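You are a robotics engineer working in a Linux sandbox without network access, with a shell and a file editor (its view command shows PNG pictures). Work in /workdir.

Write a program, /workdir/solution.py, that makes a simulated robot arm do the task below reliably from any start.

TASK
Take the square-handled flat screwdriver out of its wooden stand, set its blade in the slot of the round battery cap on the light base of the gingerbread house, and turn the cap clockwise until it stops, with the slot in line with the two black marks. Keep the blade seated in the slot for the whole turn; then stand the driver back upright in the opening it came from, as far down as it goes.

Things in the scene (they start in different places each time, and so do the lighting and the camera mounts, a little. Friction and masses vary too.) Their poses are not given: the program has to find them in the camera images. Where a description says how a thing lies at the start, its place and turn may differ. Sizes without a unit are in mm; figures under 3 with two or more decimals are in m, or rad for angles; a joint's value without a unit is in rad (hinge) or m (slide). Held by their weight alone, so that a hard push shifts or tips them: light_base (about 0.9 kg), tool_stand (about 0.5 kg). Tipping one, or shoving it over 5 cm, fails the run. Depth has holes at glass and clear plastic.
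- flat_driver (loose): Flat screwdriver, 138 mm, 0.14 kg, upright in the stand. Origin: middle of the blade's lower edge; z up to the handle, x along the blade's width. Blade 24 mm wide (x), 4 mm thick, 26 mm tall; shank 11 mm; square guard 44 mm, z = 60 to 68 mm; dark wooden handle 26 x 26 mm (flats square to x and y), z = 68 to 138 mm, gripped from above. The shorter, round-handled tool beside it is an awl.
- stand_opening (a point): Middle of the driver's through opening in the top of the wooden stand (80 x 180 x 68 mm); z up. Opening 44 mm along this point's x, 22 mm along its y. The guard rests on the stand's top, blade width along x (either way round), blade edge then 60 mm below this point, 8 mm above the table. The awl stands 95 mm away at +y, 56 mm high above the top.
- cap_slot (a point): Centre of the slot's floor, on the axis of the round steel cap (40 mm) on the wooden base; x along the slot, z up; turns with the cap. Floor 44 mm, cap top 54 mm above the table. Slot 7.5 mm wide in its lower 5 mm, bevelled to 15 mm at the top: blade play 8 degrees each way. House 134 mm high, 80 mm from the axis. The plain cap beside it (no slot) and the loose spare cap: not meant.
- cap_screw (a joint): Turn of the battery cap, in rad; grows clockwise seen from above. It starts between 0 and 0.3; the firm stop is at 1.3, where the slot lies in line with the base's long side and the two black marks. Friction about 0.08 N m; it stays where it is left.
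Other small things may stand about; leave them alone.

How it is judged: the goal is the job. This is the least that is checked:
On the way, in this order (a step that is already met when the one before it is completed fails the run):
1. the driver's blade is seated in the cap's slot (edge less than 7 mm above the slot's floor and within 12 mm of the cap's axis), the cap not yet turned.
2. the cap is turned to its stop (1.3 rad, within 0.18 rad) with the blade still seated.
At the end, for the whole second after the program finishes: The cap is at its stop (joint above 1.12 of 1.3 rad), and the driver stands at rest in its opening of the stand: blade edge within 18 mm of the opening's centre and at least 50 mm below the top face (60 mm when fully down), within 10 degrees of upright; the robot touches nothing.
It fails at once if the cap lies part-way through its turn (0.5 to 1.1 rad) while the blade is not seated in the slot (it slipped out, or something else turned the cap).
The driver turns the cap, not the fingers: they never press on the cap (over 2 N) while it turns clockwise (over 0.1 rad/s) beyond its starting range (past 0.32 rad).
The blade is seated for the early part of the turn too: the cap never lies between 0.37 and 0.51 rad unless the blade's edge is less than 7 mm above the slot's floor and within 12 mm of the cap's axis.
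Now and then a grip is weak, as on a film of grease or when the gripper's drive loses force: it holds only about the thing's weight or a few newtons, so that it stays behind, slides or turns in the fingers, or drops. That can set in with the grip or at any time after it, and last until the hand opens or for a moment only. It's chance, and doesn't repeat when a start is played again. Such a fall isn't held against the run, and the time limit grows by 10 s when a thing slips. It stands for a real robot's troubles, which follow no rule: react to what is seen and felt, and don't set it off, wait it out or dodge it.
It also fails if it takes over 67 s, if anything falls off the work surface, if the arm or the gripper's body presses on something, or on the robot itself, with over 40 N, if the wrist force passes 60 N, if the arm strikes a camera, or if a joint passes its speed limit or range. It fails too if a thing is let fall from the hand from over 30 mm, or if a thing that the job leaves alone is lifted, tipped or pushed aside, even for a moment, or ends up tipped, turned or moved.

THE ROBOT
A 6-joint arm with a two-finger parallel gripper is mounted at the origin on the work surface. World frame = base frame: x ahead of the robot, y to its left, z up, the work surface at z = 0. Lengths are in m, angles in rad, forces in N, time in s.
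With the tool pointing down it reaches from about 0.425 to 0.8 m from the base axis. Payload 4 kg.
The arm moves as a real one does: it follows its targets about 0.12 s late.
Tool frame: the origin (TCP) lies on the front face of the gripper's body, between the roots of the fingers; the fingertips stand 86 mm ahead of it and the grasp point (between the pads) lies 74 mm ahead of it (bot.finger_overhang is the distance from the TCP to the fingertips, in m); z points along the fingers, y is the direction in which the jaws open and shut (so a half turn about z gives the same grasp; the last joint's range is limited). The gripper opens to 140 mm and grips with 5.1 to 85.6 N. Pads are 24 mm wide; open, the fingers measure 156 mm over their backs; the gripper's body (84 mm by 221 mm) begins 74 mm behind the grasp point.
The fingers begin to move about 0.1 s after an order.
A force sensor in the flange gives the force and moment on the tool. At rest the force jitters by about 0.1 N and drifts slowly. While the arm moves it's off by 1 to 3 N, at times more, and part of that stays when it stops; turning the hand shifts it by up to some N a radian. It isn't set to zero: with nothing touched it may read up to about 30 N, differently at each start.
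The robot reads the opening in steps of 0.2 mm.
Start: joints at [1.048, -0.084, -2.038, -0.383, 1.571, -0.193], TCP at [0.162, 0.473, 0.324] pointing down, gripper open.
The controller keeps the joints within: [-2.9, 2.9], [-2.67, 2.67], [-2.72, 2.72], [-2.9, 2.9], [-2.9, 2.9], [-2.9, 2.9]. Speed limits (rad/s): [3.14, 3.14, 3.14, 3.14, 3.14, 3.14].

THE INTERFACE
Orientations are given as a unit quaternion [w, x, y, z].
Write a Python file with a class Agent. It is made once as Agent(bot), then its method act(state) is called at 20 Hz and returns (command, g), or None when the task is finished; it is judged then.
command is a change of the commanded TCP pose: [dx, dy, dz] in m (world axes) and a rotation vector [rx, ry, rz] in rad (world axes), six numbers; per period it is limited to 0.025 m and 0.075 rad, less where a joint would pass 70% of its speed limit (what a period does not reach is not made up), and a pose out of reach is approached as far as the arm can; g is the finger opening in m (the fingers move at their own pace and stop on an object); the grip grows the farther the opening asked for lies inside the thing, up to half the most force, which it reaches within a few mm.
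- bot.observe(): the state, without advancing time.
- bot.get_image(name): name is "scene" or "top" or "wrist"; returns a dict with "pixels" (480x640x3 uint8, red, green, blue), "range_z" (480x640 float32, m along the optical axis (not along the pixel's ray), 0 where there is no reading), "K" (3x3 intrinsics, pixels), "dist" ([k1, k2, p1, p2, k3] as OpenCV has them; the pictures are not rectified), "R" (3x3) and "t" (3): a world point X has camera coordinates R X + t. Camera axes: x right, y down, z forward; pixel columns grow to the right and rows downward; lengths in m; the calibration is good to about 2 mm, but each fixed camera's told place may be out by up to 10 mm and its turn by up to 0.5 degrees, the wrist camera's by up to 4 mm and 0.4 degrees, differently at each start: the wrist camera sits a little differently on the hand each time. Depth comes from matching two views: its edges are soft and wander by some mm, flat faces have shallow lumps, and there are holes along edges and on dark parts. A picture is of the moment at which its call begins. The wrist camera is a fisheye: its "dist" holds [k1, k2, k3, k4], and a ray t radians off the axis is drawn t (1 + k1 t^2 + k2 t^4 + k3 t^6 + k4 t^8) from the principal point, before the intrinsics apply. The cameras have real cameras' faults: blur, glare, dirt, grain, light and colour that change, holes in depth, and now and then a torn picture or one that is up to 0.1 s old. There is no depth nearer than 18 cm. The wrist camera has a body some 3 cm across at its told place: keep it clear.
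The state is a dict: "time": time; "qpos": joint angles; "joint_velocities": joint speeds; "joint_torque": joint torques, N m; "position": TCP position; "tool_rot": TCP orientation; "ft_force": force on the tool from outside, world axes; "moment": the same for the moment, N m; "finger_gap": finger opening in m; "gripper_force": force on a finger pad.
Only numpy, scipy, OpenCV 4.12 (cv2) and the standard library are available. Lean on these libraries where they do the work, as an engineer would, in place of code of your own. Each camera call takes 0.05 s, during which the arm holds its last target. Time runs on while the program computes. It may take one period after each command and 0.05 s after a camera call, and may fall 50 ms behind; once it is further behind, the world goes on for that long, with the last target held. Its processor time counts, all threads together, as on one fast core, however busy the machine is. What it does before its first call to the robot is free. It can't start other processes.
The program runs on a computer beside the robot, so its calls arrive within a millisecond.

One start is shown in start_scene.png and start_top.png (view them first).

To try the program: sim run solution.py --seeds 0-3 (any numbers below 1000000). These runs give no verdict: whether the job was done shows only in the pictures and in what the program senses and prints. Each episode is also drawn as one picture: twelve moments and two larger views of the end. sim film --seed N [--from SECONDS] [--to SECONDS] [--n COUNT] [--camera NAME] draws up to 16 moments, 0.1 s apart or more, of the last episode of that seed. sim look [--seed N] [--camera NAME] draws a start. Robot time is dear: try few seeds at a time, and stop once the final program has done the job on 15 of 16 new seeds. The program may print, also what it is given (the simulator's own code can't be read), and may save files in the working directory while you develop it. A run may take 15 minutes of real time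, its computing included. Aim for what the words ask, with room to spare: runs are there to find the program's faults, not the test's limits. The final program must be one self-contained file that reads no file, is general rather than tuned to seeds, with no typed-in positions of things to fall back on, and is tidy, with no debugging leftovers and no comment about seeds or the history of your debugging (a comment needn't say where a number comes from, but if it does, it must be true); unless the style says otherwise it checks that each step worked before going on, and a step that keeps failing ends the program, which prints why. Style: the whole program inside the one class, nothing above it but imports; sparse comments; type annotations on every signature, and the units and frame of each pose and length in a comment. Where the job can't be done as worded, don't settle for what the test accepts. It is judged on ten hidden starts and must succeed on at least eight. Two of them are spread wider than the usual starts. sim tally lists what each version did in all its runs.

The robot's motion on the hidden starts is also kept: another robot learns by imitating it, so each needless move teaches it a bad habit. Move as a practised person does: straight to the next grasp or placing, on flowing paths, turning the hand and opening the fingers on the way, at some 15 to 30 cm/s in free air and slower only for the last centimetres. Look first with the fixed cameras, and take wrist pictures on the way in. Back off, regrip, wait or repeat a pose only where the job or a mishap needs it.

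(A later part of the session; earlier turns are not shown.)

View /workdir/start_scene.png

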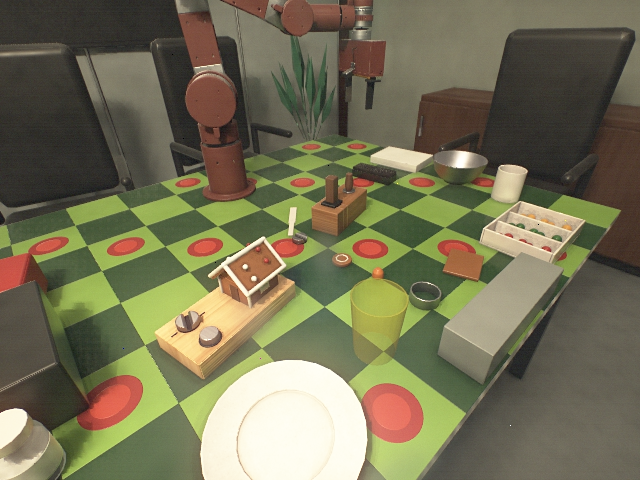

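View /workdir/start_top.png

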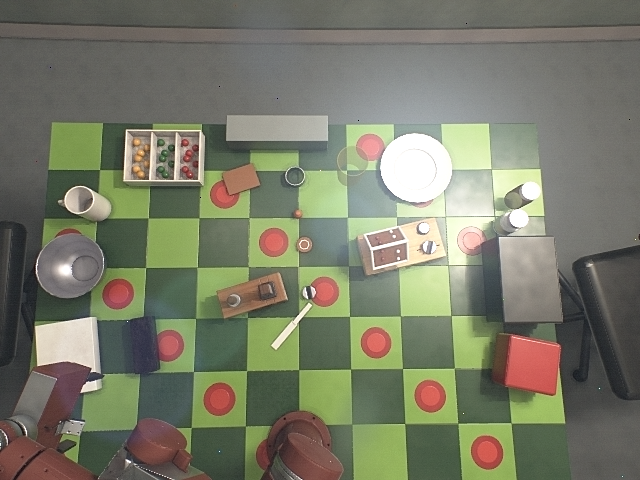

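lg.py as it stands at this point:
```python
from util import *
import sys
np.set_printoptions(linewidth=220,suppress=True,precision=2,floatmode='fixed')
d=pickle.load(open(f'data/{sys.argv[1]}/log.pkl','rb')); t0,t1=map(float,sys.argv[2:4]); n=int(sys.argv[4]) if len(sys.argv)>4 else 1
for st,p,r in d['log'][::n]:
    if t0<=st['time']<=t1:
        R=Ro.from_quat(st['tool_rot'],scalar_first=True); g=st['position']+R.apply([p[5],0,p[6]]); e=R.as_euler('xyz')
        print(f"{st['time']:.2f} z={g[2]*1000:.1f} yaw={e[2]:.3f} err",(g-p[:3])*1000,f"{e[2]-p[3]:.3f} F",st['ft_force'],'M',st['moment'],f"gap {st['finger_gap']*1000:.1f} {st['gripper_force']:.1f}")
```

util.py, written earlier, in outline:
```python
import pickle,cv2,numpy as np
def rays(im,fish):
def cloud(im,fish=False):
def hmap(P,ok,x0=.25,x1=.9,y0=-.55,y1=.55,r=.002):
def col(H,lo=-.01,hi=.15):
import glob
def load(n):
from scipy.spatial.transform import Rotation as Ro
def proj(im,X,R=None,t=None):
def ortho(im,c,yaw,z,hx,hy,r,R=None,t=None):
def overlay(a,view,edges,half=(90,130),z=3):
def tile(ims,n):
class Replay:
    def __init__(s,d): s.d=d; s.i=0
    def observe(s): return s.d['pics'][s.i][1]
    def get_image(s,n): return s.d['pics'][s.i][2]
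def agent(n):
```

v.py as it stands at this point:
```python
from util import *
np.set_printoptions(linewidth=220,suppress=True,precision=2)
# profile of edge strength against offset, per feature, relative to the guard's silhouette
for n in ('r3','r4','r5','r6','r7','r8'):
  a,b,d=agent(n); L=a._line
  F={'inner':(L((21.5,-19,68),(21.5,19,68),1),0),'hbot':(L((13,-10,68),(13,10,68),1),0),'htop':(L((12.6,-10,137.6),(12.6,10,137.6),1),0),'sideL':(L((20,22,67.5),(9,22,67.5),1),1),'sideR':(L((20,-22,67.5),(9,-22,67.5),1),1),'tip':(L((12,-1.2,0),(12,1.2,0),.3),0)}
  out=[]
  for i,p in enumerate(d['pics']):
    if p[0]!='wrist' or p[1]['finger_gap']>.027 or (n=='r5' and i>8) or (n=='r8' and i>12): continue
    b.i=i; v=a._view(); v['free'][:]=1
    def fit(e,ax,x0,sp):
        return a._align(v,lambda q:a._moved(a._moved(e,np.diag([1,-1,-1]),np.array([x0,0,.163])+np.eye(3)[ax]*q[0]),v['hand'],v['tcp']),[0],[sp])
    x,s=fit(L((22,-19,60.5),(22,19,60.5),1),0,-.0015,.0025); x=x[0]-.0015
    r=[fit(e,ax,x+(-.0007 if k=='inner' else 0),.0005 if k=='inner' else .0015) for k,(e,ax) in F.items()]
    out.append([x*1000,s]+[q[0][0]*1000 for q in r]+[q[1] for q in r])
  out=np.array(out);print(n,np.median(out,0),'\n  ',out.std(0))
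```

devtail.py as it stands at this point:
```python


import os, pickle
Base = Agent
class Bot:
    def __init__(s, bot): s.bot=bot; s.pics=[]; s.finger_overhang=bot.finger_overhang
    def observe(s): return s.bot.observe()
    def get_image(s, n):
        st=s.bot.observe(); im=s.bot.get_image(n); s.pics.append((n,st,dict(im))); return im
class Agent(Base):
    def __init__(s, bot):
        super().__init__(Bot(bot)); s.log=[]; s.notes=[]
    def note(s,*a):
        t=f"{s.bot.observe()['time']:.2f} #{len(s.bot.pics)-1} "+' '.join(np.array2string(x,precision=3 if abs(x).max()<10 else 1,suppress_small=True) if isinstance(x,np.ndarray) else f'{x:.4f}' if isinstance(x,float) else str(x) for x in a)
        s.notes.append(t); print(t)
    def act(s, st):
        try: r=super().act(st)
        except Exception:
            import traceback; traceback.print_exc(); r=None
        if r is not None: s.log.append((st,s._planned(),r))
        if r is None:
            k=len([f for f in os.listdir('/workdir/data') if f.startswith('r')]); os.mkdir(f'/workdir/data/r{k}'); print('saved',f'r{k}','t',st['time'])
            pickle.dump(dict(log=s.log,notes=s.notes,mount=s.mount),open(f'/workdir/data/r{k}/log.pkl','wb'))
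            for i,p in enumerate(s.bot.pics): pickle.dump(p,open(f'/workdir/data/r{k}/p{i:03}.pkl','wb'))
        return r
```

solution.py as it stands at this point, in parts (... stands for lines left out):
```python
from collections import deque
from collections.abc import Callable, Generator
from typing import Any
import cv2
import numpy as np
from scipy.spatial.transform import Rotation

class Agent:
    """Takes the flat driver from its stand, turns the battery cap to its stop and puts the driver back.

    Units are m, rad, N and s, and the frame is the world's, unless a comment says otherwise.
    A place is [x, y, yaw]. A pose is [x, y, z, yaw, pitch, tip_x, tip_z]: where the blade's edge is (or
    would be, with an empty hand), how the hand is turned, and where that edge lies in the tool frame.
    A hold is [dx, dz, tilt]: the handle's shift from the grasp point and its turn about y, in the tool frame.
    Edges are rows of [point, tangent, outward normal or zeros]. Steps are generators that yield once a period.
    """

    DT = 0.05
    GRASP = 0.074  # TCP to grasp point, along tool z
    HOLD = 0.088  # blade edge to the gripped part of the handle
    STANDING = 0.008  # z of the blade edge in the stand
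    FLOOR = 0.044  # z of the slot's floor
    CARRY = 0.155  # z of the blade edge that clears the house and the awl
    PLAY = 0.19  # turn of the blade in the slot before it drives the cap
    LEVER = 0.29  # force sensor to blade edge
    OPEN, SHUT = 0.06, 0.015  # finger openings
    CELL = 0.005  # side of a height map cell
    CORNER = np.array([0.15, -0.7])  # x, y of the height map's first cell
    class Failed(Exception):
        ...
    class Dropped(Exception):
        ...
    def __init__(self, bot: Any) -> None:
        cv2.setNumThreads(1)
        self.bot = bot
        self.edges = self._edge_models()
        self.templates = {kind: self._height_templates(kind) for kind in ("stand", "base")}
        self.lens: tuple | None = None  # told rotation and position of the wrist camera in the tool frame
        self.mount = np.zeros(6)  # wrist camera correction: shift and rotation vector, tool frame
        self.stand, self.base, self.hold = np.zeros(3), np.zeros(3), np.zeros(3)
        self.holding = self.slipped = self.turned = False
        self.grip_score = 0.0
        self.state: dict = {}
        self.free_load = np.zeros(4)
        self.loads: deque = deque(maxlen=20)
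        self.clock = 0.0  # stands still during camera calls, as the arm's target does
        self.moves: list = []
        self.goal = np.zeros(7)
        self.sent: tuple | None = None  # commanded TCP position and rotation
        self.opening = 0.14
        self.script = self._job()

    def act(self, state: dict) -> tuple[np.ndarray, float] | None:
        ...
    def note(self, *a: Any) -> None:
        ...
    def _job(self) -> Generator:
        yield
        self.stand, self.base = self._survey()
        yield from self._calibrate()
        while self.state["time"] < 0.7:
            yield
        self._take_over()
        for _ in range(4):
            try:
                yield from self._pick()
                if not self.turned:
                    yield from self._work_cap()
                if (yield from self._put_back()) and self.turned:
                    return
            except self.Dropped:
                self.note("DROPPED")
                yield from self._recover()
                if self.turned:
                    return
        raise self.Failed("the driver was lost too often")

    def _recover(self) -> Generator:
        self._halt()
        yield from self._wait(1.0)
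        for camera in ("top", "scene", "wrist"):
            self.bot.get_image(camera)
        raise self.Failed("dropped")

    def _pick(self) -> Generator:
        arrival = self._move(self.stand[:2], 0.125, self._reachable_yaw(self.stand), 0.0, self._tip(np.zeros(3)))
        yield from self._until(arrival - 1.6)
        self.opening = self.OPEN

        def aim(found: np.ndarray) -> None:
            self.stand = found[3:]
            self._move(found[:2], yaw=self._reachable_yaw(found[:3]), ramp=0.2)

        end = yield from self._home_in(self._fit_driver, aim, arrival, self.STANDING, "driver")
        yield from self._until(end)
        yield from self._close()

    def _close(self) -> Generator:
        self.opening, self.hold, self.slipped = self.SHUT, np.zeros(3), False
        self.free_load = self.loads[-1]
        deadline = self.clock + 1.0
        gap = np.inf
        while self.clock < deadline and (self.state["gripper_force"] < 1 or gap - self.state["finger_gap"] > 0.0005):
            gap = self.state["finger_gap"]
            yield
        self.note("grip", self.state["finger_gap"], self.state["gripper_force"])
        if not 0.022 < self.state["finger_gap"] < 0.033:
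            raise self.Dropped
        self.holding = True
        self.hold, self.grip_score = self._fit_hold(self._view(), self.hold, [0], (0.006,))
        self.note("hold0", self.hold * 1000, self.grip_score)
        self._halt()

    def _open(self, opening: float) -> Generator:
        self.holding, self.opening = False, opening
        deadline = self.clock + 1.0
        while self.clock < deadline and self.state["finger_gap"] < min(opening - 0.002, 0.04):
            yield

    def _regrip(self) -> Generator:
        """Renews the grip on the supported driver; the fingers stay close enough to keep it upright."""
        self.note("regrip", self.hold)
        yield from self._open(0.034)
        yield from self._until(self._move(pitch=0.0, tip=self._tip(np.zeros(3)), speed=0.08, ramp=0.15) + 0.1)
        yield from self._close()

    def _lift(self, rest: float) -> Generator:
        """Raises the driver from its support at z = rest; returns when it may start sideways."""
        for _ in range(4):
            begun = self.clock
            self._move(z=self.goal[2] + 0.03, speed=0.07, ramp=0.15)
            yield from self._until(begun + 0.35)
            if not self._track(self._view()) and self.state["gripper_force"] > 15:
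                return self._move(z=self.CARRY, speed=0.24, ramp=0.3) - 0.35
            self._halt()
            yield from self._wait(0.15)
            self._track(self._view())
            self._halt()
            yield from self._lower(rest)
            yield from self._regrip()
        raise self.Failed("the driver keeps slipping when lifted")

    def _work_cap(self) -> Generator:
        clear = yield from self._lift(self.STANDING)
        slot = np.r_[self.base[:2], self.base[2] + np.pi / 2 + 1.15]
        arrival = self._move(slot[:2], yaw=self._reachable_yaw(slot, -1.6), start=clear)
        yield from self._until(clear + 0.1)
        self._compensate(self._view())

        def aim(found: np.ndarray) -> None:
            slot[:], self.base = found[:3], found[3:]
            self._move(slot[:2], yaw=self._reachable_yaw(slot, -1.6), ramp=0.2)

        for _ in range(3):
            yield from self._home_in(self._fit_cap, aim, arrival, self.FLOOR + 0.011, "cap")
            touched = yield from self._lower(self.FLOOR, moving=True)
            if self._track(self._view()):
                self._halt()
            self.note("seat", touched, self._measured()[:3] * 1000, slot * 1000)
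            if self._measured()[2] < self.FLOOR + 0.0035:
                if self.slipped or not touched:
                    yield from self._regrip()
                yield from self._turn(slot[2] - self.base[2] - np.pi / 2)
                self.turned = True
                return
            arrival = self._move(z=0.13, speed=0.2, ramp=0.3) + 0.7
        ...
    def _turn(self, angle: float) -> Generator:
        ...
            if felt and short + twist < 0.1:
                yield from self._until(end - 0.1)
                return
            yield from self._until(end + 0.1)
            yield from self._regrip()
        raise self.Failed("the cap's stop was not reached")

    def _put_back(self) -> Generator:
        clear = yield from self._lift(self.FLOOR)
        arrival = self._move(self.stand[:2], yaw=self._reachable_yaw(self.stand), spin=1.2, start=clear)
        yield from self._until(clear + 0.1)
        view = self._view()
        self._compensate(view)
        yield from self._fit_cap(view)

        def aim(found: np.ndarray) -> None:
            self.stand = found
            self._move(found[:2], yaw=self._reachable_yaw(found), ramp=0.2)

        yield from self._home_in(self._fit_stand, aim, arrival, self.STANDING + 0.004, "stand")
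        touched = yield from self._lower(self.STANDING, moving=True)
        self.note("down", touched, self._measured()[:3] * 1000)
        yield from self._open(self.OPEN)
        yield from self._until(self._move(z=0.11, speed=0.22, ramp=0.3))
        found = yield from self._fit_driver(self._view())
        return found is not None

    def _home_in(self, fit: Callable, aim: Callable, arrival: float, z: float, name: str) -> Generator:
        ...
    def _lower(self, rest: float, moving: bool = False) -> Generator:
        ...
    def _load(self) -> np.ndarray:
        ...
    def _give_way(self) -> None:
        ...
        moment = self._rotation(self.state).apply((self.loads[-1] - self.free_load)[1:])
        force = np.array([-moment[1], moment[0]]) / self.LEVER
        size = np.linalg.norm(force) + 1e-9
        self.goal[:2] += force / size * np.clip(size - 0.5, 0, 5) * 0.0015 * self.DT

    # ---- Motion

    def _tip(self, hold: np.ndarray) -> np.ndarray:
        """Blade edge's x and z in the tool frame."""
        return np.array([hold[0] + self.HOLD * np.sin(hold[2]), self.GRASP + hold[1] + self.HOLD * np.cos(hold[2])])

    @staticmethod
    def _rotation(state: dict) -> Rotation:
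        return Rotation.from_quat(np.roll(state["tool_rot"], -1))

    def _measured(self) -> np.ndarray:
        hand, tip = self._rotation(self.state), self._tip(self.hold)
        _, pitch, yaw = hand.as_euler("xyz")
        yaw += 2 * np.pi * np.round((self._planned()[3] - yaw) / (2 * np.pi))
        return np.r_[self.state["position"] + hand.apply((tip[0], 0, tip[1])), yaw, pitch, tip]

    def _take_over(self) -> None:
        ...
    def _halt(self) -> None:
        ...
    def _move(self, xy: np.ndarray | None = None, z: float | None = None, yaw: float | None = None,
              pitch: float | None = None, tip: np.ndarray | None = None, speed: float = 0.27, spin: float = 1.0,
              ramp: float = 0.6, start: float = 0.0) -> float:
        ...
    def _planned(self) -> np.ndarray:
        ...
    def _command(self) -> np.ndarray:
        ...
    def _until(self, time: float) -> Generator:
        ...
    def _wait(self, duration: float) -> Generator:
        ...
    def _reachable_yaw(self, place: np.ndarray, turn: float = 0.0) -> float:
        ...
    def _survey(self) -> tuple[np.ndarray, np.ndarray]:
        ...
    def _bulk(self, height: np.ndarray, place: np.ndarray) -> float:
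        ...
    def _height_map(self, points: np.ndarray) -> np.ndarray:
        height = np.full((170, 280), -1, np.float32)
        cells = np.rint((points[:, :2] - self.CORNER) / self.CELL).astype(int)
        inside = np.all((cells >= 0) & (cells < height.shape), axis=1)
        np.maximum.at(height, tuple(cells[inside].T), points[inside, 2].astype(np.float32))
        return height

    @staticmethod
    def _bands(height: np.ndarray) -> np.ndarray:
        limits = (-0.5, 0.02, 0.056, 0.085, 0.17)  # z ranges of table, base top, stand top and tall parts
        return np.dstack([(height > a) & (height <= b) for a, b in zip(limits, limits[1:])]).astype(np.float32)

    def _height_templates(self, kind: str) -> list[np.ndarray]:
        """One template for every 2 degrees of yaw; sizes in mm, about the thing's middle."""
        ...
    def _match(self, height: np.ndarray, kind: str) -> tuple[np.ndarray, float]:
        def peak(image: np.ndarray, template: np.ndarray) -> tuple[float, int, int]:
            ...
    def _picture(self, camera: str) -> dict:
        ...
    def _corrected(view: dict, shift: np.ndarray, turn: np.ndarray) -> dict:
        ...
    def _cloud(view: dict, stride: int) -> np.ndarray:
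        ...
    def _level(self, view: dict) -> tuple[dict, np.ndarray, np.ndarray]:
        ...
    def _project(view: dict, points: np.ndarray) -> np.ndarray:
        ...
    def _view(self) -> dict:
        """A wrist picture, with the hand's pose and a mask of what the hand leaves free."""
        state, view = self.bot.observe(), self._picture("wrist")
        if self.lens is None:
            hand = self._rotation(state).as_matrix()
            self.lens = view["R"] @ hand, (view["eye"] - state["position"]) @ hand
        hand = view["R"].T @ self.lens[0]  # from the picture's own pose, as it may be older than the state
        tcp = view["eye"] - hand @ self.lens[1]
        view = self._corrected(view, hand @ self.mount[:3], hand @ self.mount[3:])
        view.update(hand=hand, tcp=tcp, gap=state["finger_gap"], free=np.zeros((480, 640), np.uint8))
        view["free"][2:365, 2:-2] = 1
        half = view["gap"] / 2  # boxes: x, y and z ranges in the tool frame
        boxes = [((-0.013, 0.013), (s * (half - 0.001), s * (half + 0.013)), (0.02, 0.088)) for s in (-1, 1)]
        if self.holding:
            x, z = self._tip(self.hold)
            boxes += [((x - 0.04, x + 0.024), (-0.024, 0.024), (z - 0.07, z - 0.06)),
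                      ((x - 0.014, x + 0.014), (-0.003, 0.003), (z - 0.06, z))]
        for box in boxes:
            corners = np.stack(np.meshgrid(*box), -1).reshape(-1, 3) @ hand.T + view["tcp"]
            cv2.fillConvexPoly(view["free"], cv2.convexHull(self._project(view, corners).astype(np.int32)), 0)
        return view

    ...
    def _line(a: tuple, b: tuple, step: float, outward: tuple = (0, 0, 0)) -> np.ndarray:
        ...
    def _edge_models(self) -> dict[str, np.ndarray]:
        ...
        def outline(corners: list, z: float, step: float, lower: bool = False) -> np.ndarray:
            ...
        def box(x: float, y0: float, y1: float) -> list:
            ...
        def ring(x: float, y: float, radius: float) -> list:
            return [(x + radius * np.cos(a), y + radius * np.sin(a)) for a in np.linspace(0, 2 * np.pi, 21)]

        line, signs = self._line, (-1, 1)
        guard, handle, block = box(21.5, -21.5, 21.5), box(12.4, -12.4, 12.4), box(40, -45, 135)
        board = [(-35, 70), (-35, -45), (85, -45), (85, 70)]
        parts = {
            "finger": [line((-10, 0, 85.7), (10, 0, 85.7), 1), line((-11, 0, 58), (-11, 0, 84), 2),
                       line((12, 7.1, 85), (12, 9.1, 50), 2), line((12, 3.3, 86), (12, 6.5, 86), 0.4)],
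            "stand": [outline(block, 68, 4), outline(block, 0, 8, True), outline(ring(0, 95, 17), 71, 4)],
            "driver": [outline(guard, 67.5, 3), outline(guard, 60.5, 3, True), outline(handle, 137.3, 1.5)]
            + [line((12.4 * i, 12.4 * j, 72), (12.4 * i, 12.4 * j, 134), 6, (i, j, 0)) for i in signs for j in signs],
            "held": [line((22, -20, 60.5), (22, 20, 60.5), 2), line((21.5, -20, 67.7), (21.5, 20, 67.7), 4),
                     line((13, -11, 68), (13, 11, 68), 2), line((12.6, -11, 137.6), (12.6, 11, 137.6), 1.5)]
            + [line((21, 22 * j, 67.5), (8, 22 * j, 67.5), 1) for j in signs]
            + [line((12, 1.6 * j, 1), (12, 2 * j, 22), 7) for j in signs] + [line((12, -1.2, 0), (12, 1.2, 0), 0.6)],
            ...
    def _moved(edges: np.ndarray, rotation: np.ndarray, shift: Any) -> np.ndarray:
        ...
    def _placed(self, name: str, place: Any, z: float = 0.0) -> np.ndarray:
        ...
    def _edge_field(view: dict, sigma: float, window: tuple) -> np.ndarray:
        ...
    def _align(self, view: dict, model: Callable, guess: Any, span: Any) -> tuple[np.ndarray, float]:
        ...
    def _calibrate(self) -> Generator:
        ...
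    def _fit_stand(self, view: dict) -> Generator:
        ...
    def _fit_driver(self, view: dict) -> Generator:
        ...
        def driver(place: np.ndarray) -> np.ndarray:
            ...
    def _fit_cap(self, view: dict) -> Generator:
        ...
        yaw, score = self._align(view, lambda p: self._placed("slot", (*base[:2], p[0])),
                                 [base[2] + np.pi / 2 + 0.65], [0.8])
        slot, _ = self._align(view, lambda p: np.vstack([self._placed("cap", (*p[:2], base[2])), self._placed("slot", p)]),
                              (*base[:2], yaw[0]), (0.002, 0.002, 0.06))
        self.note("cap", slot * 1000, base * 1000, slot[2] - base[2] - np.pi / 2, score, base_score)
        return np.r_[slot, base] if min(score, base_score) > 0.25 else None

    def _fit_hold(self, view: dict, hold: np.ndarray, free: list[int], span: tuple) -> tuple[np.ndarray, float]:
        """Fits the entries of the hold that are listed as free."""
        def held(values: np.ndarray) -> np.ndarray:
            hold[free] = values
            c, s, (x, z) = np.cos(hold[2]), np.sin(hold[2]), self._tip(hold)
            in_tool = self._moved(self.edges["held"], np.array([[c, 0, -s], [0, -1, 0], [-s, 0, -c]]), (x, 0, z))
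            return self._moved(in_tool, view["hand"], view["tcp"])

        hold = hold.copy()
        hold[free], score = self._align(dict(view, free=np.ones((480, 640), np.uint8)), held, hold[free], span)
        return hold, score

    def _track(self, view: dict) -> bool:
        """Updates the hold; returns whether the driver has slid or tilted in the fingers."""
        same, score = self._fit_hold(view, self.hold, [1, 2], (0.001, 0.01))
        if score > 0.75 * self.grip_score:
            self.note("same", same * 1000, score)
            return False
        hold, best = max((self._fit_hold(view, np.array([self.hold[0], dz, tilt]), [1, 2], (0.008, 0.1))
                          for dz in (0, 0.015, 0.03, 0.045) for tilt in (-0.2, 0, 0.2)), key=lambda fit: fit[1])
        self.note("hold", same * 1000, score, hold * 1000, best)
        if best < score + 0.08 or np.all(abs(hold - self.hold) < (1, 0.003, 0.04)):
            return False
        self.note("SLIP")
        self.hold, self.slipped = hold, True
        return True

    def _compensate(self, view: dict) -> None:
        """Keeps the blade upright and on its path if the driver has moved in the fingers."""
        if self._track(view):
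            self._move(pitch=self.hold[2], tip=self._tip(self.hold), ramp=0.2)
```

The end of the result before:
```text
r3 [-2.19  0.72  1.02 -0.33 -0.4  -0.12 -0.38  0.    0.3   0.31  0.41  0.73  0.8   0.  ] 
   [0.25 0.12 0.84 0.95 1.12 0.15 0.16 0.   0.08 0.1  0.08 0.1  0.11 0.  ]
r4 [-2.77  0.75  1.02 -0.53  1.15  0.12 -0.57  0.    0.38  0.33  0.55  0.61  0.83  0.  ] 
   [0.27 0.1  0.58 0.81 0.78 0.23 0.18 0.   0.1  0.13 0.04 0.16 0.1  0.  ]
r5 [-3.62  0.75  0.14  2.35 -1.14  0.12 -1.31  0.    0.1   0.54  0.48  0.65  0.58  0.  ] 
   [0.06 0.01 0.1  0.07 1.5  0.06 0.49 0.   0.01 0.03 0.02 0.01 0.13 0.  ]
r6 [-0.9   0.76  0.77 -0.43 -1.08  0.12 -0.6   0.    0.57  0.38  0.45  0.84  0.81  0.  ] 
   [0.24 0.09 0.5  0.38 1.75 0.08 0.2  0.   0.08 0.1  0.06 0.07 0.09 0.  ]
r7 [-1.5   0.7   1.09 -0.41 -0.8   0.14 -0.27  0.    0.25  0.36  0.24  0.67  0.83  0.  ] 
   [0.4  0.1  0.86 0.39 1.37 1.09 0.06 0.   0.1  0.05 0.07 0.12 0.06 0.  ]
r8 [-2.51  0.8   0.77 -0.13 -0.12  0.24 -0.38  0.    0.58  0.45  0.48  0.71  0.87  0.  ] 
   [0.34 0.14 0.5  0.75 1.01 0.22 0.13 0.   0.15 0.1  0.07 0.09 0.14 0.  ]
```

```bash
cd /workdir; python3 lg.py r8 15.5 19.3 | awk '{print $1,$2,$(NF-1),$NF}' | tr '\n' ';'; echo;  python3 lg.py r5 6.2 6.8; python3 - <<'E'
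s=open('solution.py').read()
def rep(a,b):
    global s
    assert s.count(a)>=1,a
    s=s.replace(a,b)
rep('''[line((22, -20, 60.5), (22, 20, 60.5), 2), line((21.5, -20, 67.7), (21.5, 20, 67.7), 4),
                     line((13, -11, 68), (13, 11, 68), 2), line((12.6, -11, 137.6), (12.6, 11, 137.6), 1.5)]
            + [line((21, 22 * j, 67.5), (8, 22 * j, 67.5), 1) for j in signs]''','''[line((21.7, -19, 61), (21.7, 19, 61), 1.3), line((21.7, -19, 67.3), (21.7, 19, 67.3), 5),
                     line((12.5, -10, 68), (12.5, 10, 68), 1.5), line((12.2, -10, 137.3), (12.2, 10, 137.3), 1.5)]
            + [line((20, 21.7 * j, 67.5), (9, 21.7 * j, 67.5), 1.5) for j in signs]''')
rep("line((12, -1.2, 0), (12, 1.2, 0), 0.6)","line((12.5, -1.2, 0), (12.5, 1.2, 0), 0.4)")
open('solution.py','w').write(s)
E
cat > v.py <<'E'
from util import *
import time
np.set_printoptions(linewidth=220,suppress=True,precision=1)
for n in ('r3','r4','r5','r6','r7','r8'):
  a,b,d=agent(n); h0=None; print(n)
  for i,p in enumerate(d['pics']):
    if p[0]!='wrist' or p[1]['finger_gap']>.027: continue
    b.i=i; v=a._view()
    if h0 is None: h0,s=a._fit_hold(v,np.zeros(3),[0],(.006,))
    x,sx=a._fit_hold(v,np.zeros(3),[0],(.006,))
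    z,sz=a._fit_hold(v,h0,[1],(.012,))
    t=time.process_time()
    w,sw=max((a._fit_hold(v,np.array([h0[0],dz,tilt]),[1,2],(.009,.1)) for dz in(0,.016,.032,.048) for tilt in(-.2,0,.2)),key=lambda f:f[1])
    print('  ',i,f'{x[0]*1000:.1f} {sx:.2f} | {z[1]*1000:.1f} {sz:.2f} |',w[1:]*1000,round(sw,2),round(time.process_time()-t,2))
E
OMP_NUM_THREADS=1 python3 v.py
```

```text
15.51 z=46.4 25.9 9.0;15.56 z=47.4 25.9 9.0;15.61 z=49.9 25.8 42.8;15.66 z=53.4 25.8 42.8;15.71 z=57.4 25.8 42.8;15.81 z=64.7 25.8 42.8;15.86 z=66.7 25.8 42.8;15.91 z=68.3 25.8 42.8;15.96 z=71.9 25.8 42.8;16.01 z=78.3 25.8 42.8;16.06 z=86.7 25.8 42.8;16.11 z=96.5 25.8 42.8;16.16 z=107.7 25.8 42.8;16.26 z=131.3 25.8 42.8;16.31 z=138.2 25.8 42.8;16.36 z=142.4 25.8 42.8;16.41 z=147.8 25.8 42.8;16.46 z=153.2 25.8 42.8;16.51 z=156.0 25.8 42.8;16.56 z=156.7 25.8 42.8;16.61 z=156.4 25.8 42.8;16.66 z=156.0 25.8 42.8;16.71 z=155.9 25.8 42.8;16.76 z=156.0 25.8 42.8;16.81 z=156.1 25.8 42.8;16.86 z=156.1 25.8 42.8;16.91 z=156.2 25.8 42.8;16.96 z=156.2 25.8 42.8;17.01 z=156.3 25.8 42.8;17.06 z=156.4 25.8 42.8;17.11 z=156.4 25.8 42.8;17.16 z=156.4 25.8 42.8;17.21 z=156.4 25.8 42.8;17.26 z=156.5 25.8 42.8;17.31 z=156.5 25.8 42.8;17.36 z=156.5 25.8 42.8;17.41 z=156.5 25.8 42.8;17.51 z=156.5 25.8 42.8;17.56 z=156.5 25.8 42.8;17.61 z=156.5 25.8 42.8;17.66 z=156.5 25.8 42.8;17.71 z=156.4 25.8 42.8;17.81 z=156.3 25.8 42.8;17.86 z=156.3 25.8 42.8;17.91 z=156.3 25.8 42.8;17.96 z=156.3 25.8 42.8;18.01 z=156.1 25.8 42.8;18.06 z=155.6 25.8 42.8;18.11 z=154.8 25.8 42.8;18.16 z=152.6 25.8 42.8;18.21 z=148.0 25.8 42.8;18.31 z=133.5 25.8 42.8;18.36 z=128.2 25.8 42.8;18.41 z=123.5 25.8 42.8;18.46 z=115.6 25.8 42.8;18.51 z=105.4 25.8 42.8;18.56 z=95.2 25.8 42.8;18.61 z=85.6 25.8 42.8;18.66 z=76.3 25.8 42.8;18.71 z=66.9 25.8 42.8;18.76 z=57.4 25.8 42.8;18.81 z=48.0 25.8 42.8;18.86 z=38.8 25.8 42.8;18.91 z=30.5 25.8 42.8;18.96 z=23.7 25.8 42.8;19.01 z=18.6 25.8 42.8;19.06 z=15.4 25.8 42.8;19.11 z=13.5 25.8 42.8;19.16 z=12.5 25.8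 42.8;19.21 z=11.8 25.8 42.8;19.26 z=11.7 25.8 42.8;
6.20 z=70.5 yaw=-0.345 err [ -1.41   1.27 -40.64] -0.000 F [ 2.93 -4.05 -2.42] M [-0.08 -0.03 -0.00] gap 25.8 42.6
6.25 z=82.8 yaw=-0.345 err [ -0.80   0.67 -40.40] -0.000 F [ 3.06 -1.79 -1.43] M [-0.08 -0.07 -0.01] gap 25.8 42.6
6.30 z=95.2 yaw=-0.345 err [ -0.52  -0.40 -39.36] -0.000 F [ 3.22 -2.40 -1.38] M [-0.08 -0.07 -0.00] gap 25.8 42.6
6.35 z=107.3 yaw=-0.345 err [ -0.82  -2.22 -36.59] -0.000 F [ 3.40 -1.25 -2.57] M [-0.08 -0.04 -0.01] gap 25.8 42.6
6.45 z=130.3 yaw=-0.345 err [  0.37  -5.68 -20.05] 0.000 F [ 4.52 -3.24  1.75] M [-0.08 -0.10  0.00] gap 25.9 15.9
6.50 z=136.8 yaw=-0.345 err [ -0.75  -9.99 -16.99] -0.000 F [ 3.89 -3.92  0.11] M [-0.20 -0.09 -0.00] gap 25.9 13.1
6.55 z=141.3 yaw=-0.346 err [ -3.83 -13.67 -13.61] -0.001 F [ 2.44 -3.36 -3.07] M [-0.14  0.05 -0.01] gap 25.9 12.8
6.60 z=147.1 yaw=-0.346 err [ -5.16 -18.57  -7.93] -0.001 F [ 3.52 -3.24 -0.13] M [-0.10  0.00 -0.01] gap 25.8 42.8
6.65 z=152.4 yaw=-0.347 err [ -5.53 -24.84  -2.58] -0.001 F [ 3.73 -3.17 -0.47] M [-0.21 -0.03 -0.00] gap 25.8 42.8
6.70 z=155.2 yaw=-0.347 err [ -6.22 -30.34   0.18] -0.002 F [ 3.36 -3.51  0.11] M [-0.22 -0.06 -0.01] gap 25.8 42.8
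6.75 z=155.4 yaw=-0.347 err [ -7.66 -34.44   0.37] -0.001 F [ 4.48 -3.08 -0.61] M [-0.17 -0.03  0.00] gap 25.8 42.8
6.80 z=155.0 yaw=-0.347 err [ -8.97 -37.89   0.04] -0.001 F [ 3.62 -4.18 -2.35] M [-0.18  0.00 -0.00] gap 25.8 42.8
r3
   6 -0.7 0.38 | 0.1 0.38 | [-0.3 -5.4] 0.39 0.14
   7 -1.5 0.53 | -2.4 0.52 | [ -1.5 -14.6] 0.53 0.15
   8 -1.5 0.57 | -1.3 0.58 | [-1.3  0. ] 0.58 0.15
   9 -1.5 0.55 | -2.4 0.56 | [-2.4  0. ] 0.56 0.14
   10 -1.5 0.59 | -2.4 0.59 | [-2.4 -4.7] 0.59 0.16
   11 -1.8 0.54 | -2.4 0.53 | [-2.4 -7.9] 0.55 0.15
   12 -1.0 0.52 | -0.3 0.51 | [ -1.5 -16.7] 0.57 0.15
   13 -1.0 0.61 | -1.9 0.59 | [ -1.1 -12.5] 0.64 0.14
   14 -1.5 0.57 | -1.7 0.57 | [-2.1 -2.5] 0.57 0.15
   15 -1.6 0.50 | -2.4 0.51 | [-2.4 -2.1] 0.51 0.14
   16 -1.6 0.49 | -2.1 0.50 | [ -1.5 -14.6] 0.52 0.16
r4
   6 -1.2 0.38 | 0.3 0.38 | [ -0.3 -11.1] 0.41 0.14
   7 -2.3 0.55 | -2.4 0.55 | [ -0.8 -14.5] 0.61 0.15
   8 -2.3 0.50 | -2.4 0.48 | [-2.7 -8.9] 0.49 0.14
   9 -2.2 0.57 | -2.4 0.55 | [-2.4 -6.8] 0.56 0.14
   10 -2.1 0.62 | -2.5 0.60 | [-1.9 -9.4] 0.62 0.14
   11 -2.0 0.62 | -2.2 0.61 | [-2.2 -1.4] 0.61 0.14
   12 -2.2 0.57 | -2.0 0.53 | [ -2.8 -15. ] 0.56 0.14
   13 -2.4 0.52 | -2.6 0.52 | [ -1.1 -21.3] 0.57 0.14
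   14 -2.2 0.55 | 0.0 0.53 | [ -1.1 -18.4] 0.59 0.14
   15 -2.1 0.51 | -2.0 0.50 | [ -1.3 -18.1] 0.54 0.12
   16 -2.0 0.55 | -1.9 0.53 | [ -1.1 -17.9] 0.58 0.11
   17 -2.0 0.55 | -2.2 0.54 | [ -1.1 -18.4] 0.6 0.11
   18 -2.3 0.57 | -2.0 0.55 | [ -1.3 -19.2] 0.61 0.11
r5
   6 -2.3 0.51 | 0.0 0.51 | [  24.7 -327.9] 0.58 0.12
   7 -0.2 0.53 | 6.6 0.56 | [  24.7 -327.9] 0.58 0.11
   8 -0.8 0.62 | 5.0 0.65 | [ 3.1 26.1] 0.67 0.11
   9 1.0 0.58 | 12.1 0.61 | [12.  -2.7] 0.62 0.11
   10 0.8 0.62 | 12.1 0.65 | [12.  -4.4] 0.66 0.11
   11 0.8 0.63 | 12.1 0.63 | [ 8.6 23.5] 0.63 0.11
   12 0.8 0.59 | 10.9 0.60 | [ 6.7 72.8] 0.63 0.11
   13 0.8 0.60 | 12.1 0.60 | [ 8.7 30.8] 0.62 0.11
   14 0.8 0.63 | 12.1 0.62 | [ 8.3 21.5] 0.63 0.11
   15 0.8 0.62 | 11.7 0.62 | [ 8.7 30.8] 0.63 0.12
   16 0.7 0.58 | 10.5 0.59 | [ 6.3 77.2] 0.62 0.13
   17 0.8 0.61 | 11.7 0.62 | [ 8.7 30.8] 0.62 0.11
   18 0.8 0.63 | 12.1 0.63 | [11.7 -2.6] 0.63 0.12
   19 0.8 0.61 | 12.1 0.61 | [ 8.7 30.8] 0.62 0.12
   20 0.7 0.59 | 10.5 0.60 | [ 6.3 77.2] 0.62 0.11
r6
   6 -1.7 0.49 | 0.0 0.49 | [  1.5 -18.5] 0.5 0.12
   7 -0.0 0.53 | 3.9 0.53 | [4.5 4.9] 0.54 0.12
   8 -0.0 0.65 | 4.1 0.65 | [ 2.5 16.7] 0.67 0.12
   9 -0.8 0.58 | 2.5 0.57 | [ 2.9 12.4] 0.59 0.11
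   10 -0.7 0.66 | 3.7 0.64 | [2.5 9.7] 0.66 0.11
   11 -0.1 0.62 | 3.7 0.62 | [ 2.1 15.4] 0.63 0.12
   12 -0.7 0.56 | 3.3 0.57 | [ 2.1 28.6] 0.58 0.11
   13 -0.6 0.60 | 4.0 0.60 | [-0.8 83.5] 0.61 0.11
   14 -0.4 0.61 | 4.0 0.61 | [4.1 2.2] 0.61 0.11
   15 0.0 0.66 | 4.1 0.67 | [4.1 2.2] 0.67 0.1
   16 -0.3 0.58 | 3.7 0.60 | [3.7 0. ] 0.6 0.12
   17 -0.7 0.58 | 3.7 0.60 | [3.7 0. ] 0.6 0.11
r7
   7 -0.8 0.34 | 0.0 0.34 | [ -7.4 208.9] 0.43 0.11
   8 -1.0 0.38 | -0.4 0.38 | [  0.8 -20.8] 0.39 0.11
   9 -0.9 0.54 | -0.4 0.54 | [-1.1  9.1] 0.55 0.12
   10 -0.3 0.49 | 0.8 0.50 | [ 0.8 -4.8] 0.51 0.11
   11 -0.7 0.51 | 0.8 0.52 | [ 0.4 -7.7] 0.54 0.12
   12 -0.7 0.53 | 0.8 0.53 | [ 0.4 -4.8] 0.54 0.11
   13 -1.0 0.43 | 0.8 0.44 | [  0.  -10.4] 0.46 0.12
   14 -0.9 0.54 | -0.7 0.54 | [-0.4  6.9] 0.55 0.11
   15 -0.9 0.57 | -0.7 0.57 | [-0.4  4.8] 0.58 0.11
   16 -0.8 0.44 | 0.7 0.45 | [ 0.4 -6.9] 0.46 0.12
   17 -0.8 0.50 | 0.7 0.50 | [ 0.4 -6.9] 0.52 0.11
   18 -0.8 0.49 | 0.4 0.49 | [ 0.4 -7.4] 0.5 0.12
r8
   6 -1.8 0.39 | 0.0 0.39 | [ -7.1 119.6] 0.4 0.11
   7 -2.5 0.43 | -2.6 0.46 | [ -0.7 -28.1] 0.47 0.11
   8 -1.5 0.61 | 0.5 0.61 | [  0.8 -12.4] 0.65 0.11
   9 -1.9 0.65 | -0.4 0.65 | [  0.8 -11.1] 0.67 0.11
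   10 -1.9 0.65 | -0.4 0.65 | [  1.2 -11.5] 0.66 0.11
   11 -1.5 0.65 | 2.4 0.64 | [ 1.6 -6.8] 0.66 0.12
   12 -2.1 0.63 | -0.8 0.62 | [  0.4 -17.1] 0.66 0.11
   13 0.6 0.63 | 7.8 0.63 | [7.8 9.2] 0.64 0.12
   14 1.4 0.60 | 9.8 0.67 | [10.   4.9] 0.68 0.11
   15 1.5 0.65 | 9.8 0.69 | [10.  6.] 0.7 0.11
   16 1.0 0.65 | 9.1 0.65 | [9.5 7.3] 0.65 0.12
   17 1.4 0.64 | 9.1 0.63 | [10.   7.3] 0.64 0.11
   18 1.4 0.64 | 9.5 0.66 | [9.5 2.2] 0.66 0.12
```

```bash
cd /workdir; python3 - <<'E'
s=open('solution.py').read()
def rep(a,b):
    global s
    assert s.count(a)>=1,a
    s=s.replace(a,b)
def cut(a,b,new):
    global s
    i=s.index(a); j=s.index(b,i) if b else len(s)
    s=s[:i]+new+s[j:]
cut("    def _fit_hold(self",None,'''    def _track(self, view: dict) -> bool:
        """Updates how far the driver has slid down in the fingers; returns whether that has changed."""
        def held(slide: np.ndarray) -> np.ndarray:
            tip = view["hand"] @ (-0.0008, 0, self.TIP + slide[0])
            return self._moved(self.edges["held"], view["hand"] * (1, -1, -1), view["tcp"] + tip)

        view = dict(view, free=np.ones((480, 640), np.uint8))
        (slide,), score = max((self._align(view, held, [guess], [0.01]) for guess in (0.0, 0.018, 0.036, 0.054)),
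                              key=lambda fit: fit[1])
        self.note("slide", slide * 1000, score)
        if score < 0.33:
            return False
        if self.slide_zero is None:  # a small offset at first sight is only the handle being off centre
            self.slide_zero = slide if abs(slide) < 0.007 else 0.0
        if abs(slide - self.slide_zero - self.slide) < 0.004:
            return False
        self.note("SLIP")
        self.slide, self.slipped = slide - self.slide_zero, True
        return True

    def _compensate(self, view: dict) -> None:
        """Keeps the blade on its path if the driver has slid."""
        if self._track(view):
            self._move(tip=self._tip(), ramp=0.2)
''')
cut("    def _tip(self","    @staticmethod\n    def _rotation",'''    def _tip(self) -> np.ndarray:
        """Blade edge's x and z in the tool frame."""
        return np.array([0.0, self.TIP + self.slide])

''')
rep("self._tip(self.hold)","self._tip()")
rep("self._tip(np.zeros(3))","self._tip()")
rep('''    GRASP = 0.074  # TCP to grasp point, along tool z
    HOLD = 0.088  # blade edge to the gripped part of the handle
''','''    TIP = 0.162  # TCP to blade edge along tool z, with the fingertips 8 mm above the guard
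''')
rep("self.stand, self.base, self.hold = np.zeros(3), np.zeros(3), np.zeros(3)","self.stand, self.base = np.zeros(3), np.zeros(3)")
rep("        self.grip_score = 0.0\n","        self.slide = 0.0\n        self.slide_zero: float | None = None\n")
rep("self.opening, self.hold, self.slipped = self.SHUT, np.zeros(3), False","self.opening, self.slide_zero, self.slipped = self.SHUT, None, False")
cut("        self.hold, self.grip_score =","    def _open","\n")
rep("self.holding, self.opening = False, opening","self.holding, self.opening, self.slide = False, opening, 0.0")
rep('''    def _regrip(self) -> Generator:
        """Renews the grip on the supported driver; the fingers stay close enough to keep it upright."""
        self.note("regrip", self.hold)''','''    def _regrip(self, rest: float) -> Generator:
        """Renews the grip on the driver resting at z = rest; the fingers stay close enough to keep it upright."""
        self.note("regrip", self.slide)''')
rep("self._move(pitch=0.0, tip=self._tip(), speed=0.08, ramp=0.15)","self._move(z=rest, tip=self._tip(), speed=0.1, ramp=0.15)")
rep('''            yield from self._lower(rest)
            yield from self._regrip()''','''            yield from self._lower(rest)
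            yield from self._regrip(rest)''')
cut("            if self._track(self._view()):\n                self._halt()","                yield from self._turn(",'''            self.note("seat", touched, self._measured()[:3] * 1000, slot * 1000)
            sure = touched and not self.slipped and self._measured()[2] < self.FLOOR + 0.003
            if not sure and self._track(self._view()):
                self._halt()
            if self._measured()[2] < self.FLOOR + 0.0075:
                if not sure:
                    yield from self._regrip(self.FLOOR)
''')
cut("        for _ in range(4):\n            torques = []","    def _put_back",'''        for _ in range(4):
            begun, felt, torques = self.goal[3], False, []
            slow = self._move(yaw=min(stop + 0.08, begun), spin=0.8, ramp=0.3) - 0.2
            end = self._move(yaw=stop - 0.15, spin=0.2, ramp=0.15, start=slow) + 0.1
            while self.clock < end and not felt and self.state["finger_gap"] < 0.028:
                yield
                self._give_way()
                yaw = self._measured()[3]
                torques.append((yaw, self.state["moment"][2]))
                # The sensor's offset drifts as the hand turns, so only a quick rise counts. Early on, the
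                # rise has to exceed the cap's friction too.
                window, rise = (0.06, 0.07) if begun - yaw > 0.35 else (0.35, 0.18)
                felt = torques[-1][1] - min(t for y, t in torques if y < yaw + window) > rise and yaw < stop + 0.12
            self._halt()
            self.note("stop", felt, self.goal[3] - stop, self.state["finger_gap"], self.goal[:3] * 1000)
            twist = np.arcsin(np.clip(self.state["finger_gap"] / 0.026 - 1, 0, 0.5))
            end = self._move(yaw=self.goal[3] + 0.5 * self.PLAY + twist, ramp=0.15)
            if twist < 0.04:
                yield from self._until(end - 0.1)
                return
            yield from self._until(end + 0.1)
            yield from self._regrip(self.FLOOR)
        raise self.Failed("the handle keeps turning in the fingers")

''')
rep("    A hold is [dx, dz, tilt]: the handle's shift from the grasp point and its turn about y, in the tool frame.\n","")
open('solution.py','w').write(s)
s=open('devtail.py').read()
rep('''        try: r=super()''','''        w=s.holding and st['gripper_force']<35
        if w!=getattr(s,'w',False): s.note('WEAK' if w else 'WEAK-END',st['gripper_force'],st['finger_gap'])
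        s.w=w
        try: r=super()''')
open('devtail.py','w').write(s)
E
cat > run.sh <<'E'
cat solution.py devtail.py > dev.py; sim run dev.py --seeds $1 > last.txt; grep -v "survey\|mount\|drawn\|printed\| slide \| stand \|grip 0.0258 42" last.txt | awk '/ driver | cap /{k=$3; if(k==p){l=$0; next} } {if(l)print l; l=""; if($0~/ driver | cap /){p=$3;l=$0}else{p="";print}}'
E
bash run.sh 5-12
```

```text
seed 5: ran (18.32 s, 0.07 s of it while the program computed)
  peaks (forces smoothed over 0.04 s; joint_speed as a share of its limit): {'wrist_N': 12.16, 'joint_speed': 0.54}
    4.38 #5 driver [ 465.7 -197.8 -490. ] [ 461.7 -197.  -474.2] 0.4964 0.5117
    8.22 #10 cap [ 537.4   84.6 2320.8] [ 536.7   84.6 -227.4] 0.9775 0.7780 0.6587
    9.43 #10 seat True [539.2  84.3  45. ] [ 537.4   84.6 2320.8]
    11.53 #10 stop True -0.0093 0.0258 [537.3  83.1  45.1]
    12.62 #12 cap [ 537.3   84.6 1335.6] [ 536.9   84.8 -213.1] -0.0221 0.7415 0.6043
    15.82 #16 down True [ 464.1 -198.     9.2]
    17.02 #17 driver [ 463.7 -197.9 -496.3] [ 461.4 -196.8 -471.4] 0.4751 0.5101
    saved r9 t 17.025
seed 6: ran (18.02 s, 0.07 s of it while the program computed)
  peaks (forces smoothed over 0.04 s; joint_speed as a share of its limit): {'wrist_N': 9.96, 'joint_speed': 0.25}
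    3.77 #5 driver [ 654.6  153.6 -283.6] [ 656.6  156.6 -181. ] 0.3388 0.4065
    4.72 #5 grip 0.0259 42.6210
    7.88 #10 cap [ 593.2 -213.2 2420.9] [ 593.2 -213.4 -141.1] 0.9913 0.6408 0.6001
    9.03 #10 seat True [ 593.7 -213.2   44.7] [ 593.2 -213.2 2420.9]
    11.22 #10 stop True -0.0262 0.0259 [ 592.4 -214.1   44.7]
    12.28 #12 SLIP
    12.32 #12 cap [ 591.8 -213.4 1673.6] [ 591.6 -213.4 -144.1] 0.2468 0.3811 0.5718
    15.57 #16 down True [658.8 156.2  12.9]
    16.73 #17 driver [ 659.1  156.4 -175.4] [ 655.8  156.1 -181.5] 0.4004 0.4163
    saved r11 t 16.725
seed 7: ran (20.62 s, 0.07 s of it while the program computed)
  peaks (forces smoothed over 0.04 s; joint_speed as a share of its limit): {'wrist_N': 11.57, 'joint_speed': 0.46}
    4.42 #5 driver [ 568.3 -158.9  251. ] [ 570.6 -157.   303.7] 0.4329 0.4263
    5.37 #5 grip 0.0259 42.6301
    5.82 #6 SLIP
    6.87 #7 regrip 0.0084
    7.77 #7 grip 0.0259 42.4750
    10.47 #12 cap [ 536.5   86.8 2468.7] [ 536.8   87.  -276.9] 1.1748 0.7609 0.6749
    11.77 #12 seat True [538.5  86.7  44. ] [ 536.5   86.8 2468.7]
    14.32 #12 stop True -0.0505 0.0259 [536.   84.5  44.1]
    15.42 #14 cap [ 536.3   86.5 1334.4] [ 536.3   86.9 -286.5] 0.0502 0.5638 0.5956
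    18.12 #17 down True [ 573.5 -158.6    8.1]
    19.32 #18 driver [ 573.8 -159.   363.2] [ 571.9 -158.1  327.2] 0.5203 0.4673
    saved r12 t 19.3167
seed 8: ran (18.48 s, 0.08 s of it while the program computed)
  peaks (forces smoothed over 0.04 s; joint_speed as a share of its limit): {'wrist_N': 10.85, 'joint_speed': 0.27}
    2.93 #5 driver [ 448.3  279.9 -197.3] [ 447.3  282.  -146.2] 0.4837 0.4564
    7.63 #10 cap [ 531.9 -211.2 3048.2] [ 531.9 -211.2  277.9] 1.1995 0.6741 0.6703
    8.83 #10 seat True [ 533.5 -211.7   44.9] [ 531.9 -211.2 3048.2]
    11.28 #10 stop True -0.0244 0.0258 [ 531.9 -213.    45. ]
    12.38 #12 cap [ 531.6 -211.8 1801.4] [ 531.2 -211.8  279.8] -0.0492 0.6821 0.6369
    15.98 #15 down True [449.8 282.3   9.1]
    17.18 #16 driver [ 449.6  282.5 -133.3] [ 446.8  281.7 -152.2] 0.4833 0.4676
    saved r10 t 17.1833
seed 9: ran (20.03 s, 0.08 s of it while the program computed)
  peaks (forces smoothed over 0.04 s; joint_speed as a share of its limit): {'wrist_N': 7.65, 'joint_speed': 0.26}
    4.73 #5 driver [ 560.  -252.   361.9] [ 559.3 -251.9  406.9] 0.4514 0.4382
    5.68 #5 grip 0.0259 42.4070
    9.48 #10 cap [ 447.2  279.1 2865.1] [447.2 278.7 266.3] 1.0280 0.7315 0.6327
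    10.63 #10 seat True [448.  279.6  45.1] [ 447.2  279.1 2865.1]
    12.73 #10 stop True 0.0030 0.0259 [446.7 277.6  45.2]
    13.83 #12 cap [ 446.4  278.1 1810.2] [446.2 278.3 260.4] -0.0210 0.7519 0.5583
    17.53 #15 down True [ 561.2 -253.4    9.2]
    18.73 #16 driver [ 562.1 -253.9  366.6] [ 559.9 -253.1  411.9] 0.4697 0.4837
    saved r14 t 18.7333
seed 10: ran (19.37 s, 0.12 s of it while the program computed)
  peaks (forces smoothed over 0.04 s; joint_speed as a share of its limit): {'wrist_N': 9.09, 'joint_speed': 0.25}
    3.62 #5 driver [633.6 225.1 358.6] [631.6 222.5 321.7] 0.4976 0.4598
    8.53 #10 cap [ 444.8 -318.8 2244.3] [ 444.5 -318.8 -362.9] 1.0363 0.7411 0.6628
    9.72 #10 seat True [ 446.1 -319.7   44.9] [ 444.8 -318.8 2244.3]
    11.88 #10 stop True -0.0048 0.0258 [ 443.3 -320.7   45. ]
    12.97 #12 cap [ 443.5 -318.3 1351.8] [ 443.3 -318.3 -364. ] 0.1450 0.5897 0.5881
    16.88 #15 down True [634.6 223.5   9. ]
    18.07 #16 driver [634.4 223.1 344.3] [632.1 222.8 328.5] 0.5057 0.4687
    saved r13 t 18.075
seed 11: ran (22.01 s, 0.11 s of it while the program computed)
  peaks (forces smoothed over 0.04 s; joint_speed as a share of its limit): {'wrist_N': 6.16, 'joint_speed': 0.46}
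    3.21 #5 driver [ 487.1  309.1 -339.1] [ 487.   308.8 -374. ] 0.4958 0.4268
    8.36 #7 WEAK 18.0419 0.0259
    8.46 #7 WEAK-END 42.8794 0.0258
    8.81 #8 cap [ 423.2 -398.5 2302.8] [ 423.2 -398.5 -480.2] 1.2121 0.5855 0.6184
    8.86 #8 SLIP
    9.61 #10 cap [ 424.9 -398.  2296.4] [ 424.9 -398.  -482.7] 1.2083 0.6657 0.6778
    10.76 #10 seat True [ 425.2 -398.1   45.5] [ 424.9 -398.  2296.4]
    10.81 #11 regrip 0.0050
    14.06 #11 stop True -0.0120 0.0258 [ 424.4 -398.2   44.4]
    15.16 #13 cap [ 424.  -397.4 1026.1] [ 423.4 -397.4 -488.7] -0.0559 0.6849 0.6327
    19.51 #16 down True [488.2 310.3   8.4]
    20.71 #17 driver [ 490.7  310.2 -378.2] [ 487.1  310.2 -381. ] 0.4347 0.4496
    saved r15 t 20.7083
seed 12: ran (19.27 s, 0.07 s of it while the program computed)
  peaks (forces smoothed over 0.04 s; joint_speed as a share of its limit): {'wrist_N': 13.29, 'joint_speed': 0.53}
    /workdir/dev.py:580: RuntimeWarning: divide by zero encountered in divide
      step = np.minimum(span, pitch / np.percentile(np.linalg.norm(slope, axis=2), 75, axis=1))
    4.38 #5 driver [ 424.4 -216.  -478.1] [ 422.8 -212.6 -400.2] 0.4658 0.4755
    5.33 #5 grip 0.0259 42.6356
    8.88 #12 cap [ 436.7   62.8 2429.6] [ 436.7   62.8 -332.3] 1.1911 0.7118 0.6909
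    10.07 #12 seat True [438.7  62.7  44.9] [ 436.7   62.8 2429.6]
    12.57 #12 stop True -0.0362 0.0259 [435.2  60.4  45. ]
    13.68 #14 cap [ 436.    61.9 1227.2] [ 435.    60.5 -332.3] -0.0113 0.6741 0.6216
    16.77 #18 down True [ 423.7 -213.5    9.1]
    17.98 #19 driver [ 423.2 -213.8 -401.4] [ 422.7 -213.  -397.8] 0.4674 0.4752
    saved r16 t 17.975
8 run
```

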